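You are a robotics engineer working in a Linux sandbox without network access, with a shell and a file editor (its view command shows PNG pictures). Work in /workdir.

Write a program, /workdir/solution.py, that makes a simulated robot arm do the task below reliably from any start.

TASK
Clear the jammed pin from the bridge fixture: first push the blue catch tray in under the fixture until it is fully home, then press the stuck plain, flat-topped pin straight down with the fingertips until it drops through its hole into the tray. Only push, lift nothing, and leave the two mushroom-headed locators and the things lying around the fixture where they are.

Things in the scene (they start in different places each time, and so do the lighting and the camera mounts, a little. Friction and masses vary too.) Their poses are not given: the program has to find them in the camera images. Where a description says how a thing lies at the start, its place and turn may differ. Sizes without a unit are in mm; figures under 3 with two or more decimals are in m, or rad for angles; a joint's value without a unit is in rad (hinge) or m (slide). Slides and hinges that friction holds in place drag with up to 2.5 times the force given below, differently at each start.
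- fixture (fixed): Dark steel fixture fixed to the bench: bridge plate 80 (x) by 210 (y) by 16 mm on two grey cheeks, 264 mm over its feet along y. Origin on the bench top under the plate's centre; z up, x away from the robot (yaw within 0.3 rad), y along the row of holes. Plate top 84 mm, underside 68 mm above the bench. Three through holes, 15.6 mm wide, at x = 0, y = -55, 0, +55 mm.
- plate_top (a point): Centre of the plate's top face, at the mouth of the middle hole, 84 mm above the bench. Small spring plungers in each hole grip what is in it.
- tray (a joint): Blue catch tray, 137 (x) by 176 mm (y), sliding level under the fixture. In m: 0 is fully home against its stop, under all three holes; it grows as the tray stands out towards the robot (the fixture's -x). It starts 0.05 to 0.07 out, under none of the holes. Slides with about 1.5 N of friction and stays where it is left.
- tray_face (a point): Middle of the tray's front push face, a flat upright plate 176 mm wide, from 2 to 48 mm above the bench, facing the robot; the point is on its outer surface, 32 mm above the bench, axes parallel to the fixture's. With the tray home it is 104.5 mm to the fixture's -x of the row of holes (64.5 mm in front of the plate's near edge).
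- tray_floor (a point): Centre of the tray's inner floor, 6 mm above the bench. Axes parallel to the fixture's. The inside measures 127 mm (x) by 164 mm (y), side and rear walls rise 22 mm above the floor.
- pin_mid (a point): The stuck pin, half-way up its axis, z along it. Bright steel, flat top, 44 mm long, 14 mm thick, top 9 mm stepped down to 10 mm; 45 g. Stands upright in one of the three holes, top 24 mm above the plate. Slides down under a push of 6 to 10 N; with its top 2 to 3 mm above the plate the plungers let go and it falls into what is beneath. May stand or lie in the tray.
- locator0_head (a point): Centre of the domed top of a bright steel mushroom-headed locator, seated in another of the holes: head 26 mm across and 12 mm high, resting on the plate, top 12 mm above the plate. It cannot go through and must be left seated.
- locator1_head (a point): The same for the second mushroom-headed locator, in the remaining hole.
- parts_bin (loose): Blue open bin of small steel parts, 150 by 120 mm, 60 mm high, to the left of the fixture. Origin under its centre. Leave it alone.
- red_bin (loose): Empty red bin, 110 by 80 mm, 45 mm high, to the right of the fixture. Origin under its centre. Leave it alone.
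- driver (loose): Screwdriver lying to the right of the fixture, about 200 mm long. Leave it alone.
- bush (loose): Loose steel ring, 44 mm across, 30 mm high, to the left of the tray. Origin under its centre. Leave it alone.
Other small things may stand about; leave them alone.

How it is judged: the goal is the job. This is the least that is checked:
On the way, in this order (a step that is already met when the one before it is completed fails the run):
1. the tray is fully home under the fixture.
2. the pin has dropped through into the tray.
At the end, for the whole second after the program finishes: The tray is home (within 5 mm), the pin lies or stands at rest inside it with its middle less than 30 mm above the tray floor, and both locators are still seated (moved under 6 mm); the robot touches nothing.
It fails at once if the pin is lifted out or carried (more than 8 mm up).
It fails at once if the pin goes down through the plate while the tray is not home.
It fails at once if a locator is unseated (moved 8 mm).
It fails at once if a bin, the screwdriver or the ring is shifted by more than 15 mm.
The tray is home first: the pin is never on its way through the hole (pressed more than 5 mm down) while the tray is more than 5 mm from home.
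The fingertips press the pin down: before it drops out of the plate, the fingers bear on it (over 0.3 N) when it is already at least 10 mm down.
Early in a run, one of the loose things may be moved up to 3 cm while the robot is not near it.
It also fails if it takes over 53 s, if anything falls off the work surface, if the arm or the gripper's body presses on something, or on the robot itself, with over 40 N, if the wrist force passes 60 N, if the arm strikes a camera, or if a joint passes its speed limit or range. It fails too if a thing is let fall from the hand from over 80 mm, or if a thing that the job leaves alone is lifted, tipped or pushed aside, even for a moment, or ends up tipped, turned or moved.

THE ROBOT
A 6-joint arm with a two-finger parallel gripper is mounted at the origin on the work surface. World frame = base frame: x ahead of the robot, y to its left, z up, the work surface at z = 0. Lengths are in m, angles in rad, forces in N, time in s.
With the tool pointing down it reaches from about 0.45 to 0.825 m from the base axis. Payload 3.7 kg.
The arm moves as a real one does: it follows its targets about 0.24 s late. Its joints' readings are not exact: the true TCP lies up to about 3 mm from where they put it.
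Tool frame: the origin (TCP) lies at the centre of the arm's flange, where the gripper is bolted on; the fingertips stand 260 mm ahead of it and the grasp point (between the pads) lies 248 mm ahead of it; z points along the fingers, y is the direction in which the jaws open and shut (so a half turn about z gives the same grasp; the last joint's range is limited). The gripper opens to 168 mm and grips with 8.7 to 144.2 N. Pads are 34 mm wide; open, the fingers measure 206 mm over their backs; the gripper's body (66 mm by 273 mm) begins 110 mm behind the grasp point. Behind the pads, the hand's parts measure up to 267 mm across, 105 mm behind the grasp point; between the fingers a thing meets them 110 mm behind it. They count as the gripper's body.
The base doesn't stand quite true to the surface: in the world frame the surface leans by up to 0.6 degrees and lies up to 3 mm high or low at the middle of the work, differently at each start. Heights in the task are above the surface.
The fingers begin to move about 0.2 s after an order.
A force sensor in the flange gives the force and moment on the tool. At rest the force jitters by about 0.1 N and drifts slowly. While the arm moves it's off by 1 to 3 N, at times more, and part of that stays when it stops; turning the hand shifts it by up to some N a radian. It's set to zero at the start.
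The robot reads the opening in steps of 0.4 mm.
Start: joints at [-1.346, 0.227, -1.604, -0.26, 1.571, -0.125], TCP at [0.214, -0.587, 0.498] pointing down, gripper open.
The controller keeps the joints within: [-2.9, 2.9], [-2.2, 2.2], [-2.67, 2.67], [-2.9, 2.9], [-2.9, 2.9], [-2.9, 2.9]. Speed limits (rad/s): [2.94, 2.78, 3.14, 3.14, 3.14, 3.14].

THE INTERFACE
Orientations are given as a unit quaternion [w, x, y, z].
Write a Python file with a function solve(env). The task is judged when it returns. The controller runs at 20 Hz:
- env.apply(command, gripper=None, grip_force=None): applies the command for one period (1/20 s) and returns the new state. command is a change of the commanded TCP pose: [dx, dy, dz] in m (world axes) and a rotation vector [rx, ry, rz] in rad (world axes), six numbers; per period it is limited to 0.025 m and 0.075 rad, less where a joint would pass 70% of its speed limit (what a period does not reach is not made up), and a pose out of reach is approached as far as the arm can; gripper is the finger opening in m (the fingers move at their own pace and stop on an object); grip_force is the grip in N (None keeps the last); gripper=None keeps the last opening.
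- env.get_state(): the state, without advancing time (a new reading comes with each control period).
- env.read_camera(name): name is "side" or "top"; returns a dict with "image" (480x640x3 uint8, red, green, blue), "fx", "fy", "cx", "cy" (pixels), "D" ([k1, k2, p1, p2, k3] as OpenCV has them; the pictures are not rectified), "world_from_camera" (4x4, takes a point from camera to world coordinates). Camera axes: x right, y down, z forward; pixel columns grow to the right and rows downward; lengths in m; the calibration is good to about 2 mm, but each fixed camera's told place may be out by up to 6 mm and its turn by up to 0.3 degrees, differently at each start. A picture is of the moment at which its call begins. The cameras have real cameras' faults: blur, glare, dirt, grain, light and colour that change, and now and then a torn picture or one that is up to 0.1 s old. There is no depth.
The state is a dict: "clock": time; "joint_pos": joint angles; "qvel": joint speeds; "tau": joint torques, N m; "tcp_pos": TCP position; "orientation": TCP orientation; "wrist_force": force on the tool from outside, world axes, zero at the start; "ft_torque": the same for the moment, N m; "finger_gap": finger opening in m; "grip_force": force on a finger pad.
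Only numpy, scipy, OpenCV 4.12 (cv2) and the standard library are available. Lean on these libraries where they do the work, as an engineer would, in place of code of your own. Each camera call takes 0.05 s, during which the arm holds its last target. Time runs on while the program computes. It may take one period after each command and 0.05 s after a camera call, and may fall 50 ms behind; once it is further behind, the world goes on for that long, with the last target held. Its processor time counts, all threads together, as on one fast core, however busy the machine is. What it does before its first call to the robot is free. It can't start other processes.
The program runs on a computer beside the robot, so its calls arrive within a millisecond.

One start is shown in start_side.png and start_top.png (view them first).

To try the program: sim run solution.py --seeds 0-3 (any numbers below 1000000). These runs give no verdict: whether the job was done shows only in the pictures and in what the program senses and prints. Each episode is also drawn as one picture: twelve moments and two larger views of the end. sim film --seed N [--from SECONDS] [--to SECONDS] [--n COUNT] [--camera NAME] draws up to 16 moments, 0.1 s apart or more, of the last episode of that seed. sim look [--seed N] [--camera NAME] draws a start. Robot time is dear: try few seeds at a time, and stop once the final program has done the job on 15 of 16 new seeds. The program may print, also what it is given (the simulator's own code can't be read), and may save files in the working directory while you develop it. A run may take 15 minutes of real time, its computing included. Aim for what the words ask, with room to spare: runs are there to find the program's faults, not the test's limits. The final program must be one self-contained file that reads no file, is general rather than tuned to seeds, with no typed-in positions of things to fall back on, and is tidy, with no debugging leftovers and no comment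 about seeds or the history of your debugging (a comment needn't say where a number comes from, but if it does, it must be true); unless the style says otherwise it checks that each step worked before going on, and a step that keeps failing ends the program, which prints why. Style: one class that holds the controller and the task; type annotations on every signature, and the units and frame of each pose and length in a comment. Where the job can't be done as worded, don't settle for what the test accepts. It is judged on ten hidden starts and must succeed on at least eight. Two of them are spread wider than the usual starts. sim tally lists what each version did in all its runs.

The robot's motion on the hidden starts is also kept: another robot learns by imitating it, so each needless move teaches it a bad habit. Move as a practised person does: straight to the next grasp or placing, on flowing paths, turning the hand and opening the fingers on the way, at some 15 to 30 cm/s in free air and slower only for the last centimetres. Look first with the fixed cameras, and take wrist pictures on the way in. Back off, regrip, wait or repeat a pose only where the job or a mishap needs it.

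View /workdir/start_side.png

View /workdir/start_top.png

```bash
cd /workdir; ls -la; sim --help; sim run --help; sim look --help; sim film --help; nproc; python3 -c "import cv2,scipy,matplotlib;print(cv2.__version__,scipy.__version__)"
```

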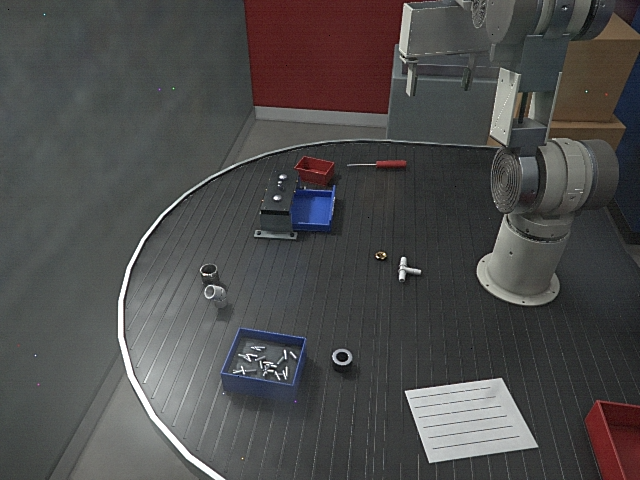

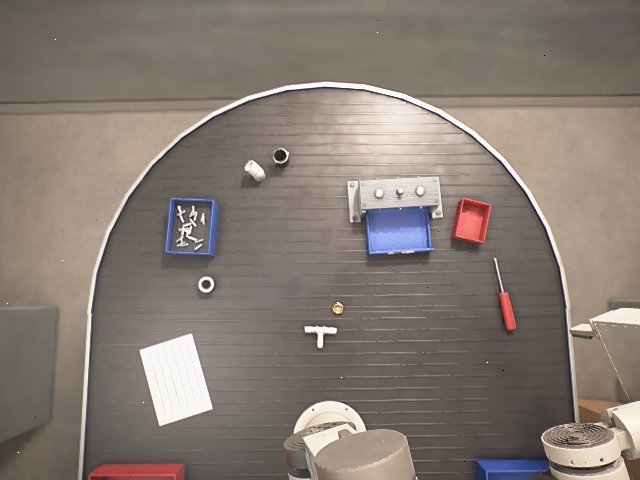

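```text
total 836
drwxr-xr-x  3 agent agent   4096 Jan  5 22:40 .
drwxr-xr-x 23 root  root    4096 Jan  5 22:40 ..
drwxr-xr-x  2 agent agent   4096 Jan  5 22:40 pics
-rw-r--r--  1 agent agent 483418 Jan  1  1970 start_side.png
-rw-r--r--  1 agent agent 355240 Jan  1  1970 start_top.png
usage: sim [-h] {run,look,film,tally} ...

positional arguments:
  {run,look,film,tally}

options:
  -h, --help            show this help message and exit
usage: sim run [-h] [--seeds SEEDS] [--film] program

positional arguments:
  program

options:
  -h, --help     show this help message and exit
  --seeds SEEDS
  --film
usage: sim look [-h] [--seed SEED] [--camera CAMERA]

options:
  -h, --help       show this help message and exit
  --seed SEED
  --camera CAMERA
usage: sim film [-h] [--seed SEED] [--from START] [--to STOP] [--n N]
                [--camera CAMERA]

options:
  -h, --help       show this help message and exit
  --seed SEED
  --from START
  --to STOP
  --n N
  --camera CAMERA
4
Traceback (most recent call last):
  File "<string>", line 1, in <module>
    import cv2,scipy,matplotlib;print(cv2.__version__,scipy.__version__)
    ^^^^^^^^^^^^^^^^^^^^^^^^^^^
ModuleNotFoundError: No module named 'matplotlib'
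```

```bash
cd /workdir; mkdir -p data; cat > cap.py <<'E'
import numpy as np, pickle, os, time
def solve(env):
    d={'state':env.get_state(),'top':[],'side':[]}
    for i in range(5):
        for c in('top','side'): d[c].append(env.read_camera(c))
    n=len(os.listdir('/workdir/data'))
    k=abs(hash(d['top'][0]['world_from_camera'].tobytes() if hasattr(d['top'][0]['world_from_camera'],'tobytes') else str(d['top'][0]['world_from_camera'])))%100000
    pickle.dump(d,open(f'/workdir/data/c{k}.pkl','wb'))
    print('file',k)
    print(d['state'])
    for c in('top','side'): print({k:v for k,v in d[c][0].items() if k!='image'})
E
time sim run cap.py --seeds 0-1; ls data pics; time sim look --seed 2; ls pics
```

```text
seed 0: ran (1.8 s)
  peaks (forces smoothed over 0.04 s; joint_speed as a share of its limit): {'wrist_N': 0.03, 'joint_speed': 0.0}
  printed:
    file 91865
    {'clock': 0.0, 'joint_pos': array([-1.3461242 ,  0.22661532, -1.60418736, -0.2595143 ,  1.57080185,
           -0.12516736]), 'qvel': array([ 0.00087555, -0.00016226, -0.00151318, -0.00056987, -0.00135808,
           -0.00027278]), 'tau': array([-1.02012267e-01, -4.96920848e+01,  3.70715699e+01, -8.79803995e+00,
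           -1.43544589e-02,  3.27302561e-03]), 'tcp_pos': array([ 0.21419069, -0.58714079,  0.49827844]), 'orientation': array([-1.67147840e-04,  8.19373827e-01, -5.73259515e-01, -1.80547215e-04]), 'wrist_force': array([0., 0., 0.]), 'ft_torque': array([-8.09129517e-05, -1.13847108e-03,  6.88672996e-04]), 'grip_force': 0.0, 'finger_gap': 0.168021}
    {'fx': 432.1133333333333, 'fy': 431.56666666666666, 'cx': 324.15333333333336, 'cy': 239.78666666666666, 'D': array([-0.0562 ,  0.06441,  0.0006 ,  0.00081, -0.02084]), 'world_from_camera': array([[-0.00733045, -0.99166596,  0.12862693,  0.38184641],
           [-0.99996657,  0.00773561,  0.00265058,  0.00731326],
           [-0.0036235 , -0.1286032 , -0.99168951,  1.21810807],
           [ 0.        ,  0.        ,  0.        ,  1.        ]])}
    {'fx': 500.2, 'fy': 500.2, 'cx': 316.6, 'cy': 238.5, 'D': array([0.069, 0.   , 0.   , 0.   , 0.   ]), 'world_from_camera': array([[-0.98756556, -0.11183675,  0.11048445,  0.38965535],
           [-0.15645354,  0.6304201 , -0.76032414,  0.9725338 ],
           [ 0.01538057, -0.76815561, -0.64007843,  0.8916583 ],
           [ 0.        ,  0.        ,  0.        ,  1.        ]])}
seed 1: ran (1.8 s)
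  peaks (forces smoothed over 0.04 s; joint_speed as a share of its limit): {'wrist_N': 0.03, 'joint_speed': 0.0}
  printed:
    file 88389
    {'clock': 0.0, 'joint_pos': array([-1.34609942,  0.22724532, -1.60495182, -0.25955182,  1.57080638,
           -0.1250844 ]), 'qvel': array([-0.00017845,  0.00021285, -0.00103613, -0.00104   ,  0.00137887,
            0.0010843 ]), 'tau': array([ 3.70473435e-01, -4.47318834e+01,  3.36239247e+01, -8.76965530e+00,
            2.68279025e-02,  7.75651354e-03]), 'tcp_pos': array([ 0.2142089, -0.5871504,  0.4974799]), 'orientation': array([-6.24088893e-04,  8.19356824e-01, -5.73283123e-01, -6.82080271e-04]), 'wrist_force': array([0., 0., 0.]), 'ft_torque': array([0.01319553, 0.00879651, 0.00497222]), 'grip_force': 0.0, 'finger_gap': 0.168021}
    {'fx': 432.1133333333333, 'fy': 431.56666666666666, 'cx': 324.15333333333336, 'cy': 239.78666666666666, 'D': array([-0.0562 ,  0.06441,  0.0006 ,  0.00081, -0.02084]), 'world_from_camera': array([[-2.00340203e-02, -9.91361939e-01,  1.29615368e-01,
             3.74377818e-01],
           [-9.99795420e-01,  2.02260084e-02,  1.64896972e-04,
             2.53441444e-02],
           [-2.78507409e-03, -1.29585547e-01, -9.91564334e-01,
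             1.23766001e+00],
           [ 0.00000000e+00,  0.00000000e+00,  0.00000000e+00,
             1.00000000e+00]])}
    {'fx': 500.2, 'fy': 500.2, 'cx': 316.6, 'cy': 238.5, 'D': array([0.069, 0.   , 0.   , 0.   , 0.   ]), 'world_from_camera': array([[-0.99202365, -0.07431172,  0.10181775,  0.39650862],
           [-0.12577629,  0.63693865, -0.76058496,  0.99230325],
           [-0.00833129, -0.76732453, -0.64120485,  0.89847486],
           [ 0.        ,  0.        ,  0.        ,  1.        ]])}
2 run
data:
c88389.pkl
c91865.pkl

pics:
picture: /workdir/pics/look_1.png
look_1.png

real	0m4.903s
user	0m0.017s
sys	0m0.009s

real	0m1.678s
user	0m0.020s
sys	0m0.004s
```

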